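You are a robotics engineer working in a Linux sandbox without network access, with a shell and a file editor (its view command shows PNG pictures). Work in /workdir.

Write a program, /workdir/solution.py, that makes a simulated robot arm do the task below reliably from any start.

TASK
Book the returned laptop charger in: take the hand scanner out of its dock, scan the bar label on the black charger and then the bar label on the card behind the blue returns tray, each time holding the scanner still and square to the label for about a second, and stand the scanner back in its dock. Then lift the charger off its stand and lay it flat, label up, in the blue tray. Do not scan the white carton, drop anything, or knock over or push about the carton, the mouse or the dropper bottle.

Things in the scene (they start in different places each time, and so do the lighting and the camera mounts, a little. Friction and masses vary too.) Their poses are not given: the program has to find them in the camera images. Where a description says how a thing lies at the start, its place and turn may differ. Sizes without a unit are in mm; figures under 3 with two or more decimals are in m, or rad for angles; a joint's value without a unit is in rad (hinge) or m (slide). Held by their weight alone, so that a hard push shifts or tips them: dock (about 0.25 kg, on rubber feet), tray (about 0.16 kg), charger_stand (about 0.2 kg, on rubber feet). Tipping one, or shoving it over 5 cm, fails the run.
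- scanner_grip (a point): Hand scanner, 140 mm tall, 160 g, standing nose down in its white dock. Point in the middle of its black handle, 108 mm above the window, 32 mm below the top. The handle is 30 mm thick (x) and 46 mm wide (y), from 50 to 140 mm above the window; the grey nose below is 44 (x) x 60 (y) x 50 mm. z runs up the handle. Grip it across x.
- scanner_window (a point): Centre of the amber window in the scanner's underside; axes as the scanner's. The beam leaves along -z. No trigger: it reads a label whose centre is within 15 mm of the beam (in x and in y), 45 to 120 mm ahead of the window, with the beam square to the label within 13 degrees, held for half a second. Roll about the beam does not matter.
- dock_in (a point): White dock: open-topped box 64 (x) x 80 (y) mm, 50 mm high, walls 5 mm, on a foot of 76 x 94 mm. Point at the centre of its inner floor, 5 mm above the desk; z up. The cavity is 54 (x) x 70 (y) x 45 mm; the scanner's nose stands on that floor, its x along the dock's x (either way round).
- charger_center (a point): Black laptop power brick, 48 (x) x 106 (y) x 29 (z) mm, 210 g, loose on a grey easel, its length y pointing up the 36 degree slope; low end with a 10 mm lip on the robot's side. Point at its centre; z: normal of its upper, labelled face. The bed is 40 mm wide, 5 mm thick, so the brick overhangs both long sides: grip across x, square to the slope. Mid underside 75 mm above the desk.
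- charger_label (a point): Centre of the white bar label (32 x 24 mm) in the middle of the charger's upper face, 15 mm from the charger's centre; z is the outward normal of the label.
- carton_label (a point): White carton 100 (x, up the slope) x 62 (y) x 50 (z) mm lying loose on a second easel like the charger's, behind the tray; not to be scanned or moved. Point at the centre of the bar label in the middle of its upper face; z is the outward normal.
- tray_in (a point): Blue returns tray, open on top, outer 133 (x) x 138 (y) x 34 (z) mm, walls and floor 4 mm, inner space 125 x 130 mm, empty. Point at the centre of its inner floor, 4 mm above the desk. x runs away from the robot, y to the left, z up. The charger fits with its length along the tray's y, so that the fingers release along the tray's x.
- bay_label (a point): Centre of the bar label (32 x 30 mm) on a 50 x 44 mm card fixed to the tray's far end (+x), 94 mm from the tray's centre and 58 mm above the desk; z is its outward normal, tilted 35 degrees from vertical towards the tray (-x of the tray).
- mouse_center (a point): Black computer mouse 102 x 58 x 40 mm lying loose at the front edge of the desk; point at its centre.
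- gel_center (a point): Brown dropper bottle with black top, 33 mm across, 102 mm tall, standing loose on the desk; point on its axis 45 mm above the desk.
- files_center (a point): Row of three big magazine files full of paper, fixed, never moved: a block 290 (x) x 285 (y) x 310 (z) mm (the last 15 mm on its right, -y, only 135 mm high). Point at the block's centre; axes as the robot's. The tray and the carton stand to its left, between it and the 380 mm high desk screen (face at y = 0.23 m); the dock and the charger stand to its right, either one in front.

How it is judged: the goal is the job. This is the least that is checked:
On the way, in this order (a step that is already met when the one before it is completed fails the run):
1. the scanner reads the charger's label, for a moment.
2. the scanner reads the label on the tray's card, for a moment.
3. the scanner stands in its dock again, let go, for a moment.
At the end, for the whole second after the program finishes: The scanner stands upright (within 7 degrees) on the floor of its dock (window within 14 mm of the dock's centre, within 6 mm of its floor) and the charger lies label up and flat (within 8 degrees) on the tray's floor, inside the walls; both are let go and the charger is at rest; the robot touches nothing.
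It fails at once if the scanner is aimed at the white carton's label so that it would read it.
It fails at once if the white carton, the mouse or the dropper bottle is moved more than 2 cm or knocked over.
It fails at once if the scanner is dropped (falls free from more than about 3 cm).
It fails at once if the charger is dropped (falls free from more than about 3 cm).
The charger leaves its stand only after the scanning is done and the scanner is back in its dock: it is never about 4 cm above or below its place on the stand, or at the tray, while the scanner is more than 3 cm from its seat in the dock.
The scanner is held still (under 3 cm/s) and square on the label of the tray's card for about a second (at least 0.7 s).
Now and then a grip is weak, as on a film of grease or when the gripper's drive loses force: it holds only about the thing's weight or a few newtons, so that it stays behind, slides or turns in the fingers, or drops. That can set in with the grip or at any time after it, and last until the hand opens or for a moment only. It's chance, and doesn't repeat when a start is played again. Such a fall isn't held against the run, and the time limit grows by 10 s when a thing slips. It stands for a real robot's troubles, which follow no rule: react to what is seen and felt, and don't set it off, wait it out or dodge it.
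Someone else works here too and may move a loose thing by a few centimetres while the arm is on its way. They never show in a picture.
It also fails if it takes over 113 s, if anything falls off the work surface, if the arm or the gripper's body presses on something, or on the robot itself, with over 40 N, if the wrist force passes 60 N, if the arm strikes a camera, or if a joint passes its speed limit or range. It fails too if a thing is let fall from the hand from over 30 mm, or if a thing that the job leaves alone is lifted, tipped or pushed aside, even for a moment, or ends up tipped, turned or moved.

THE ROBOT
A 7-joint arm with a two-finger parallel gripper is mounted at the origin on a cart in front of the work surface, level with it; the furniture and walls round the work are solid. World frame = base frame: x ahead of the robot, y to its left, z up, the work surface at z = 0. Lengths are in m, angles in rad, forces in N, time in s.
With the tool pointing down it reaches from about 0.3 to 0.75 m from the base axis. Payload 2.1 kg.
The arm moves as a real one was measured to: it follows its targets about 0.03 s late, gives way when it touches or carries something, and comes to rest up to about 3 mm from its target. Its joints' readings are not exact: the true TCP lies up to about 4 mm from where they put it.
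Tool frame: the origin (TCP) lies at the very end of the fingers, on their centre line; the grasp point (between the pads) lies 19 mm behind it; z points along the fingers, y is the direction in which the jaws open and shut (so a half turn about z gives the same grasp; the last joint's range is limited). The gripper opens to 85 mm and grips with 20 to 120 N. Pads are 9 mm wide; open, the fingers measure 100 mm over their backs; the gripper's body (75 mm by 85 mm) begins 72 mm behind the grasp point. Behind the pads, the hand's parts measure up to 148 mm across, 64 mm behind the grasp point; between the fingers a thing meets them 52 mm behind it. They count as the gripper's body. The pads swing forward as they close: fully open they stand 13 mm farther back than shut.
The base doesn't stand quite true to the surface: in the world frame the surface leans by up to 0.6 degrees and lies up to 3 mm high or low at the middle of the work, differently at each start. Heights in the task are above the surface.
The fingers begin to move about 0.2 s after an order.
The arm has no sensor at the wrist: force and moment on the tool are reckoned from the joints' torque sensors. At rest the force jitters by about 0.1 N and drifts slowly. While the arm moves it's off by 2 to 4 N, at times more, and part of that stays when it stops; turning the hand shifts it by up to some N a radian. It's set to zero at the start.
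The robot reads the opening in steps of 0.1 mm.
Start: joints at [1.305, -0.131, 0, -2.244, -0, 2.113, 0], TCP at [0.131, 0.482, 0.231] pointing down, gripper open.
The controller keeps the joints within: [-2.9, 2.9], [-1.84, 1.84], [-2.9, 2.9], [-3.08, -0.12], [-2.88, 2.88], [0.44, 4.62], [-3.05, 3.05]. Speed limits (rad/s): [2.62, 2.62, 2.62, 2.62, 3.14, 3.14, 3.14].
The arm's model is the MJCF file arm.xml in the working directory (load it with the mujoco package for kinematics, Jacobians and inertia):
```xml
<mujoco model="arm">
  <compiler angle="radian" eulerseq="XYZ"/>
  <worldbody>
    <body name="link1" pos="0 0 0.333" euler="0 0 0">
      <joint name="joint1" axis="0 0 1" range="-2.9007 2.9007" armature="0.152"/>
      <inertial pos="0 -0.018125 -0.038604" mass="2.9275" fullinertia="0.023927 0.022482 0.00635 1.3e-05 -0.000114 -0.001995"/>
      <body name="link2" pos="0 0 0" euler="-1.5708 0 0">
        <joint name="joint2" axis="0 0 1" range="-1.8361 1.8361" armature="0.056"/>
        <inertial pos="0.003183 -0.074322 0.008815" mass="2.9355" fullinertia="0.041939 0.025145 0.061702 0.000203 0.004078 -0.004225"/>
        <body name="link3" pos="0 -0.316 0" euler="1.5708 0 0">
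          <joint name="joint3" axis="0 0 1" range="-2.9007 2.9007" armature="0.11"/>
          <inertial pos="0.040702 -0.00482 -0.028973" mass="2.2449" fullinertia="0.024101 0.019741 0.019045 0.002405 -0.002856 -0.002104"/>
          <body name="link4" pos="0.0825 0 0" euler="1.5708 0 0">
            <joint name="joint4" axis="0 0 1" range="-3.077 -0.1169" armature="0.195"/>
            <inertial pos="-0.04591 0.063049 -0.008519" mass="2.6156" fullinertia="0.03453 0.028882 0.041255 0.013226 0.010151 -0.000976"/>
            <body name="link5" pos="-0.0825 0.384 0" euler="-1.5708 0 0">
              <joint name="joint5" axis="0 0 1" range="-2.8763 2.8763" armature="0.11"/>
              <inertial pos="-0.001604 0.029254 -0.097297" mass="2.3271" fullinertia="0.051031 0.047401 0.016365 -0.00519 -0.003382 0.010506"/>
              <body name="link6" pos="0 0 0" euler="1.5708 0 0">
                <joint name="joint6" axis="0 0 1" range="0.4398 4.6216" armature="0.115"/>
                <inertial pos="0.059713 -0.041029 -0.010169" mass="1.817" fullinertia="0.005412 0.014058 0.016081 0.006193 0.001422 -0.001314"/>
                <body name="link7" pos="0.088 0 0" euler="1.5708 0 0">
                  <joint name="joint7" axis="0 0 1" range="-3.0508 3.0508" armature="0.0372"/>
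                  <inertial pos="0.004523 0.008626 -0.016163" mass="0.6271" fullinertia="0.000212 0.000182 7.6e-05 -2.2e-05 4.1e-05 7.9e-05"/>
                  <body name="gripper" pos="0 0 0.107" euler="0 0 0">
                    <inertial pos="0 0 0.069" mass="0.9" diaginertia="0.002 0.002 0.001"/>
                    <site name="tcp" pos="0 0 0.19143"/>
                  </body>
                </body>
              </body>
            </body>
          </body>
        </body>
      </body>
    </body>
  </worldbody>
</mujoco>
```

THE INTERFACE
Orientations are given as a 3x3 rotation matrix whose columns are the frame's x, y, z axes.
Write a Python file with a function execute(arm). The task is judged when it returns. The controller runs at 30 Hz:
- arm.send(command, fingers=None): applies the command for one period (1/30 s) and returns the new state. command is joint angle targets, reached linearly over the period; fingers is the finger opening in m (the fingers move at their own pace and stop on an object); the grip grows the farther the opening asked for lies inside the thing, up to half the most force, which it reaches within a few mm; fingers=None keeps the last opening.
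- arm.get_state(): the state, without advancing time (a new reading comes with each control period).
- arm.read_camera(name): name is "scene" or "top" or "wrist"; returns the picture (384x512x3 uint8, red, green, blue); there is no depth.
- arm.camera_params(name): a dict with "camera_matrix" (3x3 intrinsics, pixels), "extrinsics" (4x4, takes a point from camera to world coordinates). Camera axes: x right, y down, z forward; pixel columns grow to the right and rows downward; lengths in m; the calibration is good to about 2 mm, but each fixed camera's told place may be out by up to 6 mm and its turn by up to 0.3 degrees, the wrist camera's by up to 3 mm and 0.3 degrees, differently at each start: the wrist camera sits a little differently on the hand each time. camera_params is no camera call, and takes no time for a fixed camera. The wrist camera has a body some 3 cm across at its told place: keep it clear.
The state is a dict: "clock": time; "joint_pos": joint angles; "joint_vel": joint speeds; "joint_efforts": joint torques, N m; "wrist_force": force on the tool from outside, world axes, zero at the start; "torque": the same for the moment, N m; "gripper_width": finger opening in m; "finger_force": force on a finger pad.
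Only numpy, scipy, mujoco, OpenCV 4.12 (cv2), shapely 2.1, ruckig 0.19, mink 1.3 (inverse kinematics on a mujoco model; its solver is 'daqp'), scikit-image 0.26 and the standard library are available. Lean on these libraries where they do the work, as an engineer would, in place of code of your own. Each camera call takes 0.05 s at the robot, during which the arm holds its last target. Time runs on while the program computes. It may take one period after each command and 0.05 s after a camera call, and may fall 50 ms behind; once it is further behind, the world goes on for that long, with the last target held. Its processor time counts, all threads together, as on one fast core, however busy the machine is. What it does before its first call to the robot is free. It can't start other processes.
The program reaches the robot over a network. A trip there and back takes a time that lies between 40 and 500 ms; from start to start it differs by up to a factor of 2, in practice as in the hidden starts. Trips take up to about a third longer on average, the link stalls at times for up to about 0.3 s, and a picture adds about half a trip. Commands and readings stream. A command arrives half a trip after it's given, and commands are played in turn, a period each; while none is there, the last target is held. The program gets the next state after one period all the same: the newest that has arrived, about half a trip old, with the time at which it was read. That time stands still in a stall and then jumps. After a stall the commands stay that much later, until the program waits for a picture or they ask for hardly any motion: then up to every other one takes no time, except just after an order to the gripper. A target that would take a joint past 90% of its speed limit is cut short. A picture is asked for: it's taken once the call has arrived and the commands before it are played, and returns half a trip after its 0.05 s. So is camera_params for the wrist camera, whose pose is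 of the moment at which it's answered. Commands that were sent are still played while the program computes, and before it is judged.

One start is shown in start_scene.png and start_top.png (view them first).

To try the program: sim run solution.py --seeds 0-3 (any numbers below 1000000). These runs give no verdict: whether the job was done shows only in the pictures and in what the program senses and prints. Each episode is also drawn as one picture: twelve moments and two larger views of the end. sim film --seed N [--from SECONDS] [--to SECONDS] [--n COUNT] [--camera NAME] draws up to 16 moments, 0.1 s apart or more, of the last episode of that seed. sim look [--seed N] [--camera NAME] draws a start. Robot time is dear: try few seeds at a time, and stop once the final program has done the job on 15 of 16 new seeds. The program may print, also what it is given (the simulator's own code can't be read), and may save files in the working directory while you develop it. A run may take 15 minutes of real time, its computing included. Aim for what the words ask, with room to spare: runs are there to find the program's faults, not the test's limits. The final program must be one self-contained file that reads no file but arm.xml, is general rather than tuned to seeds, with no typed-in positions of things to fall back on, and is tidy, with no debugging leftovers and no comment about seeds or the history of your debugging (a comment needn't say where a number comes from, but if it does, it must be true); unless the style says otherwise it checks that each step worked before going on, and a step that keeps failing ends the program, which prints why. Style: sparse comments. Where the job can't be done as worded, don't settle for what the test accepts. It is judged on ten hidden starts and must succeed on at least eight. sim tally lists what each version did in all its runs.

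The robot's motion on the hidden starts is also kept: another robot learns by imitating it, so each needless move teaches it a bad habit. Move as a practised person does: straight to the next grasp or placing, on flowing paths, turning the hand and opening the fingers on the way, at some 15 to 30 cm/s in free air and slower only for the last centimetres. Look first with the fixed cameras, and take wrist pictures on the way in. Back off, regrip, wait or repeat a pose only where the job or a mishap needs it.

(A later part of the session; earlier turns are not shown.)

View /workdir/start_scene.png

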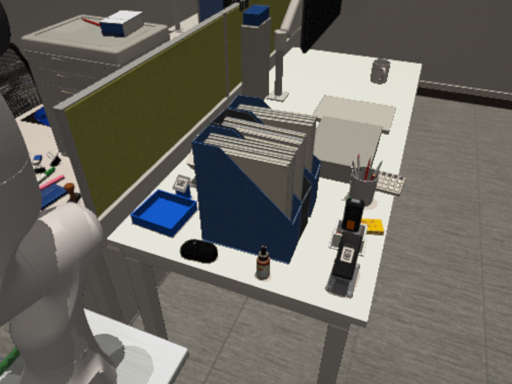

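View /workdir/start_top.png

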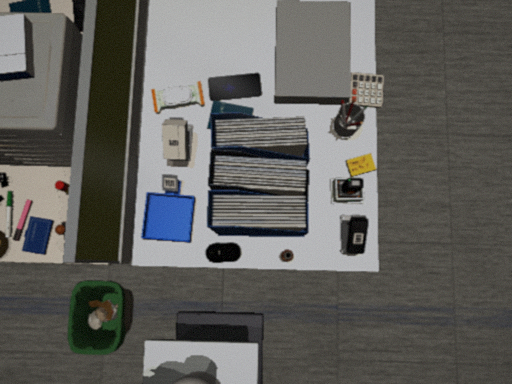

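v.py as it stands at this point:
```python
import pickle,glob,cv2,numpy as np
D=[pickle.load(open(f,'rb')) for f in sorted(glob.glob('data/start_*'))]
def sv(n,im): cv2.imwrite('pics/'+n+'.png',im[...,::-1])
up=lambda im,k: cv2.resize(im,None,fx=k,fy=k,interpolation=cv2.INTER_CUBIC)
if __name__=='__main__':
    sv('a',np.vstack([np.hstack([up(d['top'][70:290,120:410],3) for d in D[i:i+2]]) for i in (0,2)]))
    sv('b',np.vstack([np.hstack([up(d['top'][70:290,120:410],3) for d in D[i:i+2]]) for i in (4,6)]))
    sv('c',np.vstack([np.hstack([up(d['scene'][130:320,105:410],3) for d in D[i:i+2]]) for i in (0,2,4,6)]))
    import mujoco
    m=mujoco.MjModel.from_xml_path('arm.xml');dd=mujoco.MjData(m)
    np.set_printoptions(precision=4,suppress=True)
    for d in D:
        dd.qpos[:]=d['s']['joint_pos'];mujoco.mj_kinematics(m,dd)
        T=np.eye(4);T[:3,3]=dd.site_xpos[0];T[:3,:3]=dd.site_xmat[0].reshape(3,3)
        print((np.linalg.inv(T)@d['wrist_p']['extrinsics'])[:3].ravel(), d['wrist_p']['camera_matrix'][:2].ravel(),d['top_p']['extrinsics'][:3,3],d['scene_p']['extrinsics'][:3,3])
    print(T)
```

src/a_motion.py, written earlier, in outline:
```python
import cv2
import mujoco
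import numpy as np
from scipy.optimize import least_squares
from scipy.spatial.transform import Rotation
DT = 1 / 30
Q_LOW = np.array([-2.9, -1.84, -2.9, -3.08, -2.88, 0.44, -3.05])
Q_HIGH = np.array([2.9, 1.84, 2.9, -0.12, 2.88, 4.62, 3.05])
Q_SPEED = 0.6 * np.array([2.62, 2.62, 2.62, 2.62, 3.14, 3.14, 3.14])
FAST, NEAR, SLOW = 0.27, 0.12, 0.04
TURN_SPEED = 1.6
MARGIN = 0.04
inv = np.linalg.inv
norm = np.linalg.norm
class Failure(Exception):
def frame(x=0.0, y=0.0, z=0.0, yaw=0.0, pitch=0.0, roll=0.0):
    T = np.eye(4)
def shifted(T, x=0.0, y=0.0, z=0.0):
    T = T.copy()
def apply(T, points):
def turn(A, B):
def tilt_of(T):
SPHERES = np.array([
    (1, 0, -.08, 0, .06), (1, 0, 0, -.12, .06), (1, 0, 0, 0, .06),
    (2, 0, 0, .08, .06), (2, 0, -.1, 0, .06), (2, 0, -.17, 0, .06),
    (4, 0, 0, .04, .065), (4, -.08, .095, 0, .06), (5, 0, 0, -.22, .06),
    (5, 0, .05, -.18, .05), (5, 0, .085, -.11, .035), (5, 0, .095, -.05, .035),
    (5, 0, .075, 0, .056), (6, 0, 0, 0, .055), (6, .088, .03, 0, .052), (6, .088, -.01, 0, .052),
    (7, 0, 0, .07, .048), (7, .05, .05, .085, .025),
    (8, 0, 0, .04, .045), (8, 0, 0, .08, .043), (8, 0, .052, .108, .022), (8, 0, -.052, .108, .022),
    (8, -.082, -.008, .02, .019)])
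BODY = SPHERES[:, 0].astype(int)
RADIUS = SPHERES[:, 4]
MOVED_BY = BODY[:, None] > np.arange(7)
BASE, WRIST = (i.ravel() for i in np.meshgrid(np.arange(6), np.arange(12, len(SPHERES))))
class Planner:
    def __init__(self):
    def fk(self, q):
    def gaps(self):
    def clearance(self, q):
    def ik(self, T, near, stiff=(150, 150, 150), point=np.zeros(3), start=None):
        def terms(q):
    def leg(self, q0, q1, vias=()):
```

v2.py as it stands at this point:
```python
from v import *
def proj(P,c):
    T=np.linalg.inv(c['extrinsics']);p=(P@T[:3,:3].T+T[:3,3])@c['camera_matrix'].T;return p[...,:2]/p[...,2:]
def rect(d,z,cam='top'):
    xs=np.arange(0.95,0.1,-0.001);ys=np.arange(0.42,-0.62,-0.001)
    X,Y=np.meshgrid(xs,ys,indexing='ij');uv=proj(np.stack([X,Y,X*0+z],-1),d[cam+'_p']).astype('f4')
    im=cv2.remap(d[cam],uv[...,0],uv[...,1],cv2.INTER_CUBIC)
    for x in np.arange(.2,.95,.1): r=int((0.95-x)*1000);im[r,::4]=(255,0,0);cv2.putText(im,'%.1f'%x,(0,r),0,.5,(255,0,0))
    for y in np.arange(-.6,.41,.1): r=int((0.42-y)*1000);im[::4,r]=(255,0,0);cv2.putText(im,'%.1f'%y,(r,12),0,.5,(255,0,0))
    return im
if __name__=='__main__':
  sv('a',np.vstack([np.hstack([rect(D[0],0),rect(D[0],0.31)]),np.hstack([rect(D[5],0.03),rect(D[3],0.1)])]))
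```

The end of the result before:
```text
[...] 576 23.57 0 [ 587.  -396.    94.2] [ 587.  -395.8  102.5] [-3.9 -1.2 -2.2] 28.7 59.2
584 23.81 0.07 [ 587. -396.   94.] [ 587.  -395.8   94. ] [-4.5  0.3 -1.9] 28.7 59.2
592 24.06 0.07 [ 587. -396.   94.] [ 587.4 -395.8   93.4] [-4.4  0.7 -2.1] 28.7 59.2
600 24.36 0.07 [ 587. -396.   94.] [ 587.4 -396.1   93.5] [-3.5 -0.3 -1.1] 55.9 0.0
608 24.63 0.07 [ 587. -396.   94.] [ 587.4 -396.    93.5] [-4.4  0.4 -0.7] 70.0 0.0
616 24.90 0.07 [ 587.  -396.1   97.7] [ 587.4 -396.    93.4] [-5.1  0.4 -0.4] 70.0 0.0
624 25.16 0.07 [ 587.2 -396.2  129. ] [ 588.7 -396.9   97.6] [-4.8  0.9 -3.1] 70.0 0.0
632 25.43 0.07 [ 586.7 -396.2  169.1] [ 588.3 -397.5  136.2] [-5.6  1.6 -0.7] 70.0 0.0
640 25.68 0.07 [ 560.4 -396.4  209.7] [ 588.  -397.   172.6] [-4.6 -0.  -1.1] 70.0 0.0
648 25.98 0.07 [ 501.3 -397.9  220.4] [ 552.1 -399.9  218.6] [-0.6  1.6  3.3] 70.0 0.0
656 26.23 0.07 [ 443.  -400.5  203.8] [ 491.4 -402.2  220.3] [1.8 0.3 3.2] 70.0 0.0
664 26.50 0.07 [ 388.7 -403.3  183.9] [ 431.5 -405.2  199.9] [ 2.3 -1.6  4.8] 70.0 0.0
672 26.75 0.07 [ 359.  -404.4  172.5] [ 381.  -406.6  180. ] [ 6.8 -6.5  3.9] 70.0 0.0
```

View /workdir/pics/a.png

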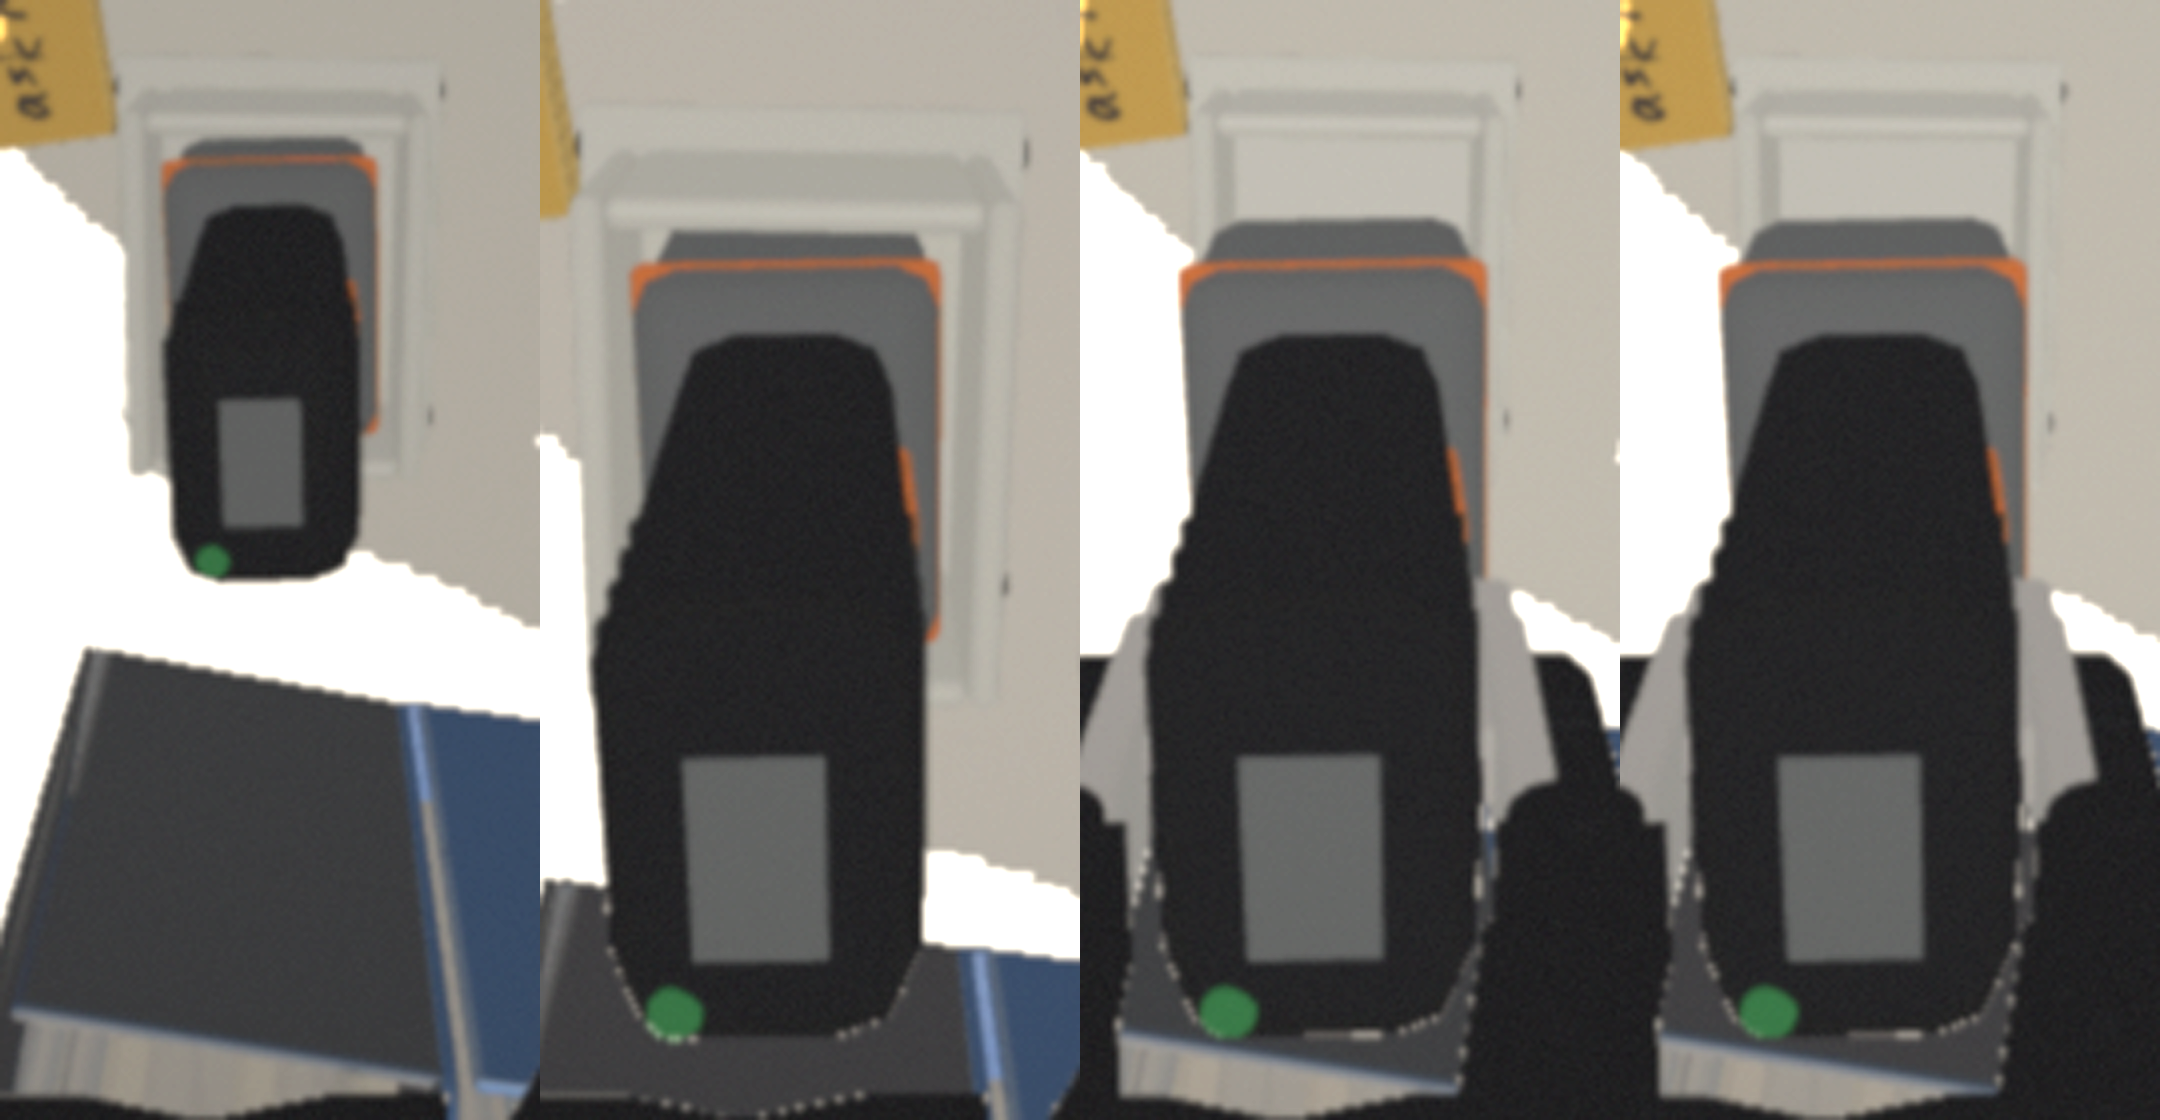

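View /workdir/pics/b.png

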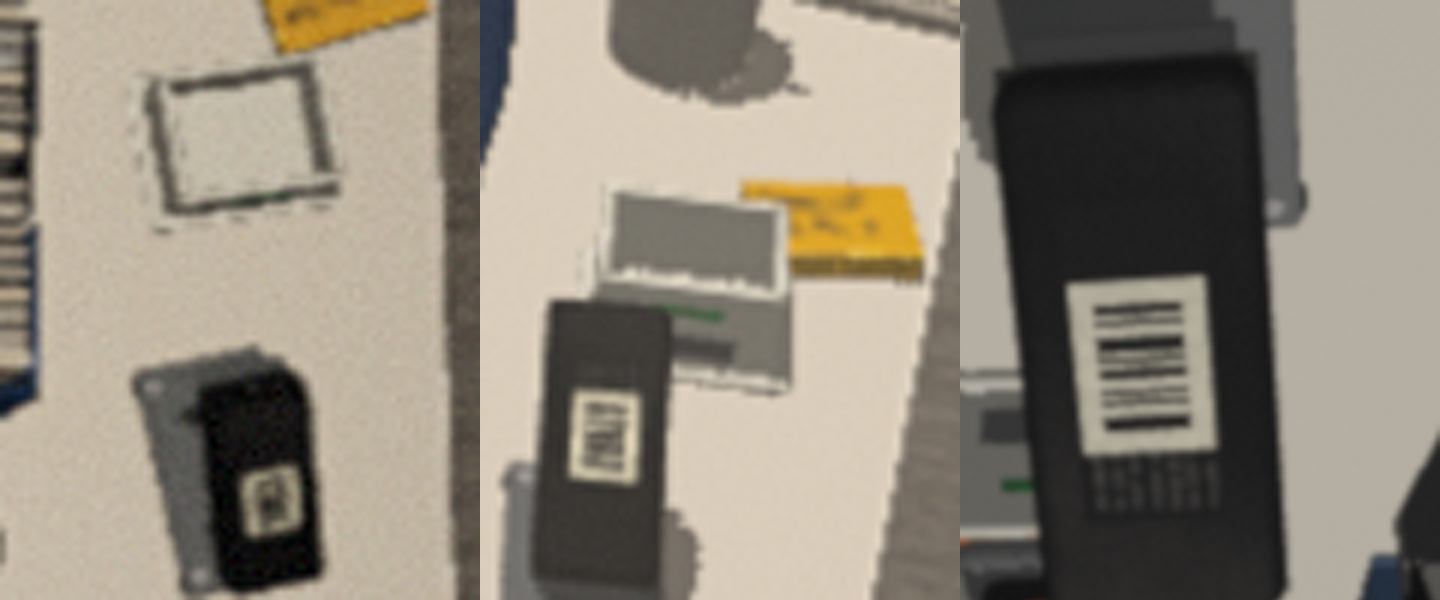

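```bash
cd /workdir; cat > m.py <<'E'
from v import *
import sys; sys.path.insert(0,'src')
from a_motion import *
np.set_printoptions(precision=1,suppress=True,linewidth=200)
L=pickle.load(open('data/p0.pkl','rb'));P=Planner()
c,s=L['C']['wrist'];K=c['camera_matrix'];M=inv(P.fk(s['joint_pos']))@c['extrinsics']
C=[P.fk(i[2]['joint_pos'])@M for i in L['I'][3:]]
Dk=frame(.587,-.396,.005,.17)
def bp(i,u,v,z):
    T=inv(Dk)@C[i];r=T[:3,:3]@inv(K)@[175+(u+.5)/4-.5,100+(v+.5)/4-.5,1];return (T[:3,3]+r*(z-T[2,3])/r[2])*1e3
for z in(.138,.141,.144):
  print([bp(1,*p,z) for p in[(143,758),(286,756),(290,961),(153,963),(135,1013),(163,1013)]])
  print([bp(0,*p,z) for p in[(218,400),(301,398),(303,526),(223,528),(212,561)]])
for z in(.035,.04,.045):
  print([bp(1,*p,z) for p in[(92,264),(400,260),(398,640),(240,261),(240,271)]])
  print([bp(0,*p,z) for p in[(162,160),(376,156),(376,432)]])
print('handle',[bp(1,*p,.05) for p in[(153,352),(195,336),(300,334),(338,350)]],[bp(1,*p,.137) for p in[(55,650),(72,950),(120,1035),(300,1037),(350,1018),(382,950),(385,650)]])
print('rim',[bp(1,*p,.045) for p in[(68,200),(440,200),(440,228),(68,228),(35,400),(62,400),(447,400),(470,400),(420,685),(420,700)]])
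print('foot',[bp(1,*p,.0) for p in[(40,112),(480,110),(465,600)]])
E
python m.py
```

```text
[array([  7.4,  -7.2, 138. ]), array([ -5.6,  -7.5, 138. ]), array([ -5.9,  14.7, 138. ]), array([  7.2,  14.9, 138. ]), array([  9.1,  20.7, 138. ]), array([  6.4,  20.7, 138. ])]
[array([  7.2,  -8.7, 138. ]), array([ -5.7,  -9. , 138. ]), array([ -5.9,  12.4, 138. ]), array([  6.8,  12.7, 138. ]), array([  8.7,  18.5, 138. ])]
[array([  7. ,  -9.1, 141. ]), array([ -5.7,  -9.3, 141. ]), array([ -6. ,  12.3, 141. ]), array([  6.8,  12.5, 141. ]), array([  8.6,  18.1, 141. ]), array([  6. ,  18.1, 141. ])]
[array([  7. ,  -9.7, 141. ]), array([ -5.7, -10. , 141. ]), array([ -5.9,  11.1, 141. ]), array([  6.6,  11.5, 141. ]), array([  8.5,  17.1, 141. ])]
[array([  6.7, -10.9, 144. ]), array([ -5.7, -11.1, 144. ]), array([ -6. ,   9.9, 144. ]), array([  6.4,  10.2, 144. ]), array([  8.2,  15.6, 144. ]), array([  5.7,  15.6, 144. ])]
[array([  6.8, -10.7, 144. ]), array([ -5.7, -11. , 144. ]), array([ -6. ,   9.9, 144. ]), array([  6.4,  10.2, 144. ]), array([  8.2,  15.8, 144. ])]
[array([ 25.4, -29.2,  35. ]), array([-21.4, -29.8,  35. ]), array([-22.2,  34. ,  35. ]), array([  2.9, -29.7,  35. ]), array([  2.9, -28.1,  35. ])]
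[array([ 25.1, -29.5,  35. ]), array([-21.2, -30.2,  35. ]), array([-21.8,  32.9,  35. ])]
[array([ 24.6, -30.4,  40. ]), array([-21.1, -31. ,  40. ]), array([-21.9,  31.4,  40. ]), array([  2.6, -30.8,  40. ]), array([  2.6, -29.3,  40. ])]
[array([ 24.6, -30.3,  40. ]), array([-21., -31.,  40.]), array([-21.6,  31.2,  40. ])]
[array([ 23.9, -31.5,  45. ]), array([-20.8, -32.1,  45. ]), array([-21.6,  28.8,  45. ]), array([  2.4, -32. ,  45. ]), array([  2.4, -30.5,  45. ])]
[array([ 24.1, -31.1,  45. ]), array([-20.8, -31.8,  45. ]), array([-21.4,  29.4,  45. ])]
handle [array([ 14.9, -19.7,  50. ]), array([  8.8, -22.1,  50. ]), array([ -6.3, -22.4,  50. ]), array([-11.8, -20. ,  50. ])] [array([ 15.1, -17.6, 137. ]), array([ 15. ,  14.3, 137. ]), array([ 10.7,  24.1, 137. ]), array([ -6.8,  24.3, 137. ]), array([-11.7,  22.1, 137. ]), array([-14.7,  14.2, 137. ]), array([-14.5, -17.7, 137. ])]
rim [array([ 26.9, -40.9,  45. ]), array([-26.4, -41. ,  45. ]), array([-26.5, -36.9,  45. ]), array([ 27.1, -36.9,  45. ]), array([ 33.2, -10.7,  45. ]), array([ 29.2, -10.7,  45. ]), array([-28.2, -10.8,  45. ]), array([-31.6, -10.8,  45. ]), array([-25.2,  36.7,  45. ]), array([-25.3,  39.4,  45. ])]
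foot [array([ 38.3, -47.5,   0. ]), array([-36.7, -47.9,   0. ]), array([-36.9,  43.7,   0. ])]
```

```bash
cd /workdir; python - <<'E'
from v2 import *
def rx(d,x):
    zs=np.arange(.35,-.03,-.001);ys=np.arange(.05,-.35,-.001)
    Z,Y=np.meshgrid(zs,ys,indexing='ij');uv=proj(np.stack([Y*0+x,Y,Z],-1),d['scene_p']).astype('f4')
    im=cv2.remap(d['scene'],uv[...,0],uv[...,1],cv2.INTER_CUBIC)
    for z in(0,.135,.31):im[int((.35-z)*1000),::4]=(255,0,0)
    for y in(0,-.1,-.2,-.3):im[::4,int((.05-y)*1000+.5)]=(255,0,0)
    return im
sv('a',np.vstack([np.hstack([rx(d,.445) for d in D[:5]]),np.hstack([rect(d,z)[170:550,370:770] for d,z in zip([D[1],D[1],D[1],D[4],D[4]],[0,.135,.31,.135,.31])])]))
E
```

View /workdir/pics/a.png

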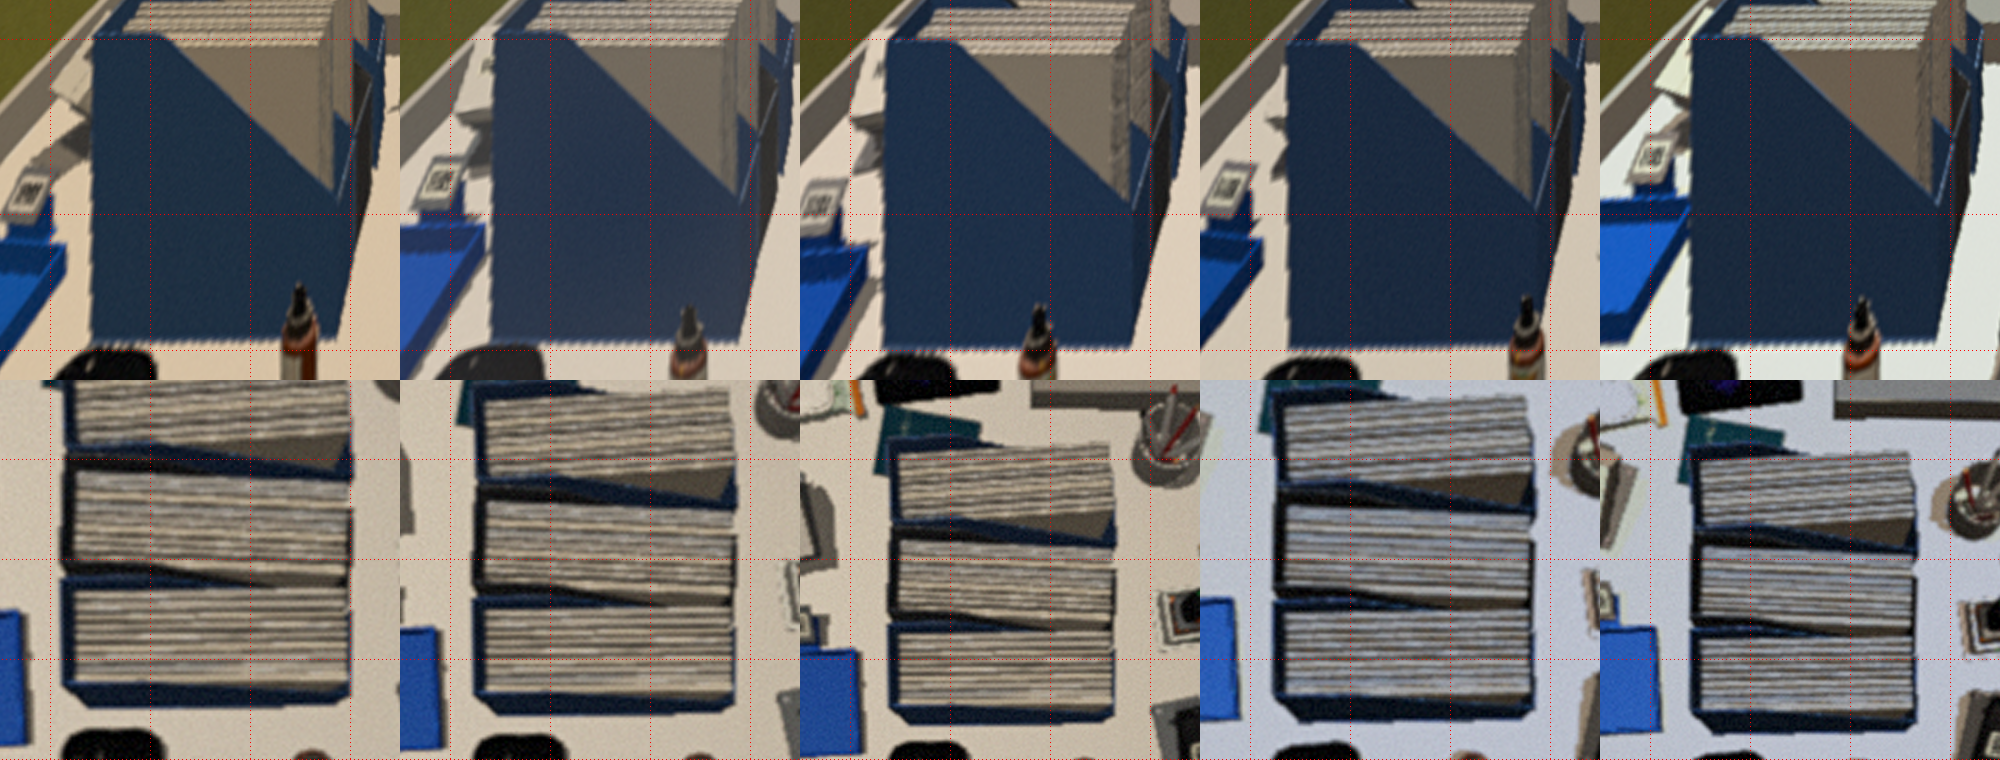

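```bash
cd /workdir; cat > src/b_vision.py <<'E'


# ---------------------------------------------------------------- vision

def prism(hx, hy, *heights, x=0.0, corner=0.0):
    """Corners, in m, of rounded rectangles (half sizes in mm) at the given heights."""
    angles = np.radians([0, 45, 90] if corner else [0])
    ring = [(x + i * (hx - corner + corner * np.cos(a)), j * (hy - corner + corner * np.sin(a)))
            for i in (-1, 1) for j in (-1, 1) for a in angles]
    return np.array([(*p, z) for z in heights for p in ring]) / 1000


GREY, BLUE = 0, 1
SLOPE = np.radians(36)
CARD = frame(0.094, 0, 0.058, pitch=-np.radians(35))
SEAT = frame(z=0.005)
HANDLE = np.vstack([prism(15, 23, 50, 136, corner=8), prism(12, 20, 140, corner=7)])
NOSE = np.vstack([prism(22, 30, 0, 49, corner=6), prism(23, 31, 33, 40)])
BRICK = np.vstack([prism(53, 24, -11, 11, corner=5), prism(50, 21, -14.5, 14.5, corner=4)])

# A model lists convex parts, nearest to the camera first: corners, the channel in which the outline
# shows, the sign of inside minus outside, the contrast that counts as clear, and whether it hides later parts.
SCANNER = [(prism(6.3, 10.7, 141), GREY, 1, .3, False), (HANDLE, GREY, -1, .4, True), (NOSE, GREY, -1, .3, True)]
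DOCK = [(prism(27, 35, 50), GREY, -1, .04, False), (prism(32, 40, 50), GREY, 1, .04, False),
        (prism(32, 40, 5, 50), GREY, 0, 1, True), (prism(38, 47, 5), GREY, 1, .04, False)]
CHARGER = [(prism(16, 12, 15), GREY, 1, .5, False), (BRICK, GREY, -1, .4, True)]
TRAY = [(apply(CARD, prism(15, 16, 0)), GREY, 1, .2, False), (apply(CARD, prism(22, 25, 0)), GREY, 0, 1, True),
        (prism(66.5, 69, 0, 34), BLUE, 1, .4, True)]
FILE_FRONT = [(np.array([(0, 123, 0), (0, -123, 0), (0, -123, 140), (0, 53, 305), (0, 123, 305)]) / 1000,
               BLUE, 1, .3, True)]


class View:
    """A calibrated picture, with a mask of what is hidden."""

    def __init__(self, image, matrix, pose):
        self.pose, self.focal = pose, matrix[0, 0]
        self.P = matrix @ inv(pose)[:3]
        rgb = image.astype(np.float32)
        self.grey = cv2.GaussianBlur(rgb.mean(2), (0, 0), 0.6)
        blue = cv2.GaussianBlur(np.log((rgb[..., 2] + 25) / (rgb[..., 0] + 25)), (0, 0), 0.6)
        self.contrast = np.log(self.grey + 10), blue
        self.sharp = self.grey, cv2.GaussianBlur(rgb[..., 2] - rgb[..., 0], (0, 0), 0.6)
        self.hidden = np.zeros(image.shape[:2], np.uint8)

    def project(self, points):
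        p = points @ self.P[:, :3].T + self.P[:, 3]
        return p[..., :2] / np.maximum(p[..., 2:], 0.01)

    def hide(self, points):
        hull = cv2.convexHull(self.project(points).round().astype(np.int32))
        cv2.fillConvexPoly(self.hidden, hull, 1)
        cv2.polylines(self.hidden, [hull], True, 1, 5)

    def read(self, plane, pixels, outside=np.nan):
        return cv2.remap(plane, np.ascontiguousarray(pixels, np.float32), None, cv2.INTER_LINEAR,
                         borderValue=outside)

    def open_at(self, pixels):
        return self.read(self.hidden, pixels, 1) == 0

    def outline(self, model, T, count):
        """About `count` samples of the model's outlines at pose T: point and outward normal in the model's
        frame, channel, signed contrast."""
        eye = apply(inv(T), self.pose[:3, 3])
        hulls = []
        for corners, *_ in model:
            pixels = self.project(apply(T, corners)).astype(np.float32)
            order = cv2.convexHull(pixels, returnPoints=False).ravel()
            steps = norm(np.diff(pixels[np.r_[order, order[0]]], axis=0), axis=1)
            hulls.append((corners[np.r_[order, order[0]]], pixels[order], np.r_[0, np.cumsum(steps + 1e-6)]))
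        spacing = sum(hull[2][-1] for hull, part in zip(hulls, model) if part[2]) / count
        rows, covers = [np.zeros((0, 8))], []
        for (loop, pixels, along), (corners, channel, sign, clear, solid) in zip(hulls, model):
            if sign:
                at = np.arange(spacing / 2, along[-1], spacing)
                points = np.transpose([np.interp(at, along, c) for c in loop.T])
                normals = np.cross(np.diff(loop, axis=0)[np.searchsorted(along, at) - 1], points - eye)
                normals *= np.sign(np.sum(normals * (points - corners.mean(0)), 1))[:, None]
                normals /= norm(normals, axis=1, keepdims=True) + 1e-12
                seen = np.array([all(cv2.pointPolygonTest(c, tuple(p), True) < -1.5 for c in covers)
                                 for p in self.project(apply(T, points))], bool)
                rows.append(np.c_[points, normals, np.tile([channel, sign * clear], (len(at), 1))][seen])
            if solid:
                covers.append(pixels)
        rows = np.vstack(rows)
        return rows[:, :3], rows[:, 3:6], rows[:, 6], rows[:, 7]

    def match(self, outline, poses, reach):
        """For each pose, the share of the outline that shows its contrast `reach` to either side, and the
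        share in view."""
        points, normals, channels, contrast = outline
        reach = max(reach, 1.1 * norm(poses[len(poses) // 2, :3, 3] - self.pose[:3, 3]) / self.focal)
        pairs = np.c_[np.vstack([points - reach * normals, points + reach * normals]), np.ones(2 * len(points))]
        rows = (self.P @ poses).astype(np.float32).transpose(1, 0, 2).reshape(-1, 4)
        u, v, depth = (rows @ pairs.T.astype(np.float32)).reshape(3, len(poses), -1)
        pixels = cv2.merge([u / depth, v / depth])
        total, seen = np.zeros(len(poses)), np.zeros(len(poses))
        for channel in np.unique(channels):
            plane = np.where(self.hidden, np.nan, self.contrast[int(channel)])
            mine = channels == channel
            inside, outside = np.split(self.read(plane, pixels[:, np.tile(mine, 2)]), 2, axis=1)
            step = np.clip((inside - outside) / contrast[mine].astype(np.float32), -1, 1)
            valid = step == step
            total += np.sum(step, 1, where=valid)
            seen += valid.sum(1)
        return total / len(points), seen / len(points)

    def edges(self, outline, T, reach):
        """Model points, and the picture's edges (pixel, normal) found within `reach` pixels of them."""
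        points, normals, channels, contrast = outline
        pixels = self.project(apply(T, points))
        across = self.project(apply(T, points + 1e-3 * normals)) - pixels
        across /= norm(across, axis=1, keepdims=True)
        offsets = np.arange(-reach - 1.25, reach + 1.3, 0.25)
        probes = pixels[:, None] + offsets[:, None] * across[:, None]
        sharp, level = (np.where(channels[:, None] == GREY, self.read(planes[0], probes), self.read(planes[1], probes))
                        for planes in (self.sharp, self.contrast))
        clear = np.nan_to_num((level[:, :-8] - level[:, 8:]) / contrast[:, None])
        slope = np.nan_to_num((sharp[:, :-8] - sharp[:, 8:]) * np.sign(contrast)[:, None])
        peak = (slope[:, 1:-1] >= slope[:, :-2]) & (slope[:, 1:-1] > slope[:, 2:]) & (clear[:, 1:-1] > 0.3)
        merit = peak * np.minimum(clear[:, 1:-1], 1) * np.exp(-0.5 * (offsets[5:-5] / reach) ** 2)
        row, best = np.arange(len(points)), merit.argmax(1)
        a, b, c = (slope[row, best + i] for i in range(3))
        found = pixels + across * (offsets[best + 5] + 0.125 * (a - c) / np.minimum(a - 2 * b + c, -1e-6))[:, None]
        good = (merit[row, best] > 0) & self.open_at(found[None])[0]
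        return points[good], found[good], across[good]


def grid(T, axes, x=(0,), y=(0,), z=(0,), yaw=(0,), pitch=(0,), roll=(0,)):
    """T shifted and turned in the frame `axes` by every combination of the values."""
    turns = np.stack(np.meshgrid(yaw, pitch, roll), -1).reshape(-1, 3)
    shifts = np.stack(np.meshgrid(x, y, z), -1).reshape(-1, 3)
    moves = np.tile(np.eye(4), (len(shifts), len(turns), 1, 1))
    moves[..., :3, :3] = Rotation.from_euler('ZYX', turns).as_matrix()
    moves[..., :3, 3] = shifts[:, None]
    return axes @ moves.reshape(-1, 4, 4) @ (inv(axes) @ T)


def span(half, step):
    return np.arange(-round(half / step), round(half / step) + 1) * step


def level_axes(T):
    return frame(*T[:3, 3])


def search(views, model, T, poses, reach):
    score = 0
    for view in views:
        outline = view.outline(model, T, 56)
        score = score + np.concatenate([view.match(outline, chunk, reach)[0]
                                        for chunk in np.array_split(poses, len(poses) // 2000 + 1)])
    return poses[np.argmax(score)]


def refine(views, model, T, axes, doubt):
    """Fit the model's outlines to the edges nearby; `doubt` is how far (x, y, z, turns about x, y, z) in `axes`
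    T may be out. Returns the pose and how well the outlines in view match, up to 1."""
    local, doubt, change = inv(axes) @ T, np.array(doubt), np.zeros(6)

    def pose(change):
        move = np.eye(4)
        move[:3, :3], move[:3, 3] = cv2.Rodrigues(change[3:] * doubt[3:])[0], change[:3] * doubt[:3]
        return axes @ move @ local

    def errors(change):
        T = pose(change)
        misses = np.concatenate([np.sum((view.project(apply(T, points)) - pixels) * across, 1)
                                 for view, (points, pixels, across) in zip(views, found)])
        return np.r_[weight * misses, change]

    for reach in (5, 3, 2):
        T = pose(change)
        outlines = [view.outline(model, T, 160) for view in views]
        found = [view.edges(outline, T, reach) for view, outline in zip(views, outlines)]
        for _ in range(2):
            weight = 1
            weight = 0.7 / np.sqrt(1 + (4 * errors(change)[:-6] / reach) ** 2)
            change = least_squares(errors, change, method='lm', max_nfev=15).x
    T = pose(change)
    matched, seen = np.sum([view.match(outline, T[None], 0.0015) for view, outline in zip(views, outlines)], 0)
    return T, float(matched[0] / max(seen[0], 0.25 * len(views)))


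def locate(views, model, T, half_x, half_y, half_yaw, step, height_doubt=0.003):
    """Pose of a thing that stands on the desk somewhere about T."""
    yaw_step = step / 0.04
    T = search(views, model, T, grid(T, level_axes(T), span(half_x, step), span(half_y, step),
                                     yaw=span(half_yaw, yaw_step)), 0.8 * step)
    T = search(views, model, T, grid(T, level_axes(T), span(step, step / 3), span(step, step / 3),
                                     yaw=span(min(half_yaw, 1.5 * yaw_step), yaw_step / 3)), 0.4 * step)
    return refine(views, model, T, level_axes(T), (.02, .02, height_doubt, .003, .003, .2 if half_yaw else .003))


def hide_hand(view, tool, width):
    for side in (-1, 1):
        for half_x, near, far, low, high in ((.012, width / 2, width / 2 + .012, -.05, 0),
                                             (.022, width / 2 - .002, width / 2 + .028, -.07, -.04),
                                             (.022, width / 2, .076, -.11, -.062)):
            view.hide(apply(tool, np.array([(x, side * y, z) for x in (-half_x, half_x)
                                            for y in (near, far) for z in (low, high)])))
    view.hide(apply(tool, prism(30, 45, -120, -88)))
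E
cat > tv.py <<'E'
from v import *
import time
exec(open('src/a_motion.py').read()+open('src/b_vision.py').read())
np.set_printoptions(precision=1,suppress=True,linewidth=200)
def draw(im,view,items,k=3):
    o=up(im,k); o[up(view.hidden*255,k)>127]//=2
    for model,T in items:
        for p in view.project(apply(T,view.outline(model,T,200)[0])): cv2.circle(o,tuple(((p+.5)*k-.5).round().astype(int)),1,(255,0,255),-1)
    return o
def desc(T): return '%s ypr %s'%(T[:3,3]*1e3,Rotation.from_matrix(T[:3,:3]).as_euler('ZYX',degrees=True))
def survey(V):
    f=locate(V,FILE_FRONT,frame(.5,-.12),.15,.2,0,.012,.001);F=f[0]
    t=locate(V,TRAY,frame(.48,.1),.09,.06,.4,.008,.001)
    s=locate(V,SCANNER,frame(.51,F[1,3]-.24,.005),.14,.08,.5,.005,.001)
    c=locate(V,CHARGER,frame(.5,F[1,3]-.24,.0867,0,-SLOPE),.14,.08,.5,.006,.001)
    return f,t,s,c
if __name__=='__main__':
  O=[]
  for d in D:
    t0=time.time()
    V=[View(d[n],d[n+'_p']['camera_matrix'],d[n+'_p']['extrinsics']) for n in('top','scene')]
    R=survey(V);print(round(time.time()-t0,2),*[desc(T)+' %.2f |'%q for T,q in R])
    it=list(zip([FILE_FRONT,TRAY,SCANNER,CHARGER],[r[0] for r in R]))
    O.append(np.hstack([draw(d['top'],V[0],it)[450:830,380:1200],draw(d['scene'],V[1],it)[520:900,350:1200]]))
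  sv('a',np.vstack(O[:4]));sv('b',np.vstack(O[4:8]))
E
OMP_NUM_THREADS=1 python tv.py
```

View /workdir/pics/a.png

```text
0.29 [ 450.7 -161.5    1.3] ypr [0.1 0.1 0. ] 0.73 | [452.5 110.3   0.4] ypr [-4.4 -0.   0. ] 0.69 | [ 438.7 -410.     5.3] ypr [-15.6   0.    0. ] 0.75 | [ 584.8 -386.4   86.7] ypr [ 15.8 -36.    0. ] 0.70 |
0.26 [ 454.6 -159.7    0.1] ypr [0.1 0.3 0. ] 0.82 | [478.2  95.5   0.3] ypr [ 2.4 -0.   0. ] 0.92 | [ 591.2 -399.5    3.8] ypr [ 8. -0. -0.] 0.80 | [ 419.8 -392.7   85.4] ypr [ 12. -36.  -0.] 0.97 |
0.26 [ 455.5 -149.6   -0.3] ypr [0.  0.2 0. ] 0.78 | [453.   91.3  -1. ] ypr [ 6.5  0.  -0. ] 0.73 | [ 579.8 -397.8    4.6] ypr [-17.2  -0.    0. ] 0.60 | [ 419.2 -406.5   86.8] ypr [ -2.2 -36.    0. ] 0.74 |
0.25 [ 449.4 -158.5   -0.2] ypr [ 0.1  0.2 -0.1] 0.87 | [472.9 115.2  -0.6] ypr [-6.1  0.  -0. ] 0.81 | [ 570.8 -378.4    4.9] ypr [-25.6  -0.    0. ] 0.62 | [ 414.6 -451.2   86.2] ypr [ -0.2 -36.   -0. ] 0.86 |
0.25 [ 450.4 -163.3    1. ] ypr [0.1 0.4 0. ] 0.80 | [513.9  99.3   0.6] ypr [ 2.6  0.  -0. ] 0.84 | [ 584.8 -399.4    5.1] ypr [ 7.3 -0.1 -0. ] 0.74 | [ 437.2 -387.1   86.7] ypr [-10.9 -36.    0. ] 0.99 |
0.27 [ 450.  -155.9    0.1] ypr [ 0.1  0.1 -0. ] 0.52 | [437.7 109.7   1.4] ypr [ 2.3 -0.   0. ] 0.90 | [ 578.9 -408.2    5.7] ypr [-11.4  -0.   -0. ] 0.72 | [ 439.7 -435.7   87.8] ypr [-16.4 -36.    0. ] 0.88 |
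0.26 [ 456.9 -157.5    0.8] ypr [ 0.1 -0.1 -0. ] 0.51 | [476.8 108.9   2.4] ypr [-5.6 -0.   0. ] 0.67 | [ 594.6 -400.4    5.9] ypr [-8.6 -0.   0. ] 0.65 | [ 454.1 -406.    89.3] ypr [-16.5 -36.   -0. ] 0.81 |
0.28 [ 451.3 -158.3    0.7] ypr [0.1 0.3 0. ] 0.77 | [486.3  92.1  -1. ] ypr [-4.9  0.   0. ] 0.89 | [ 421.7 -402.3    5.1] ypr [-20.6  -0.1  -0. ] 0.61 | [ 533.  -437.9   84.6] ypr [-14.1 -36.    0. ] 0.88 |
```

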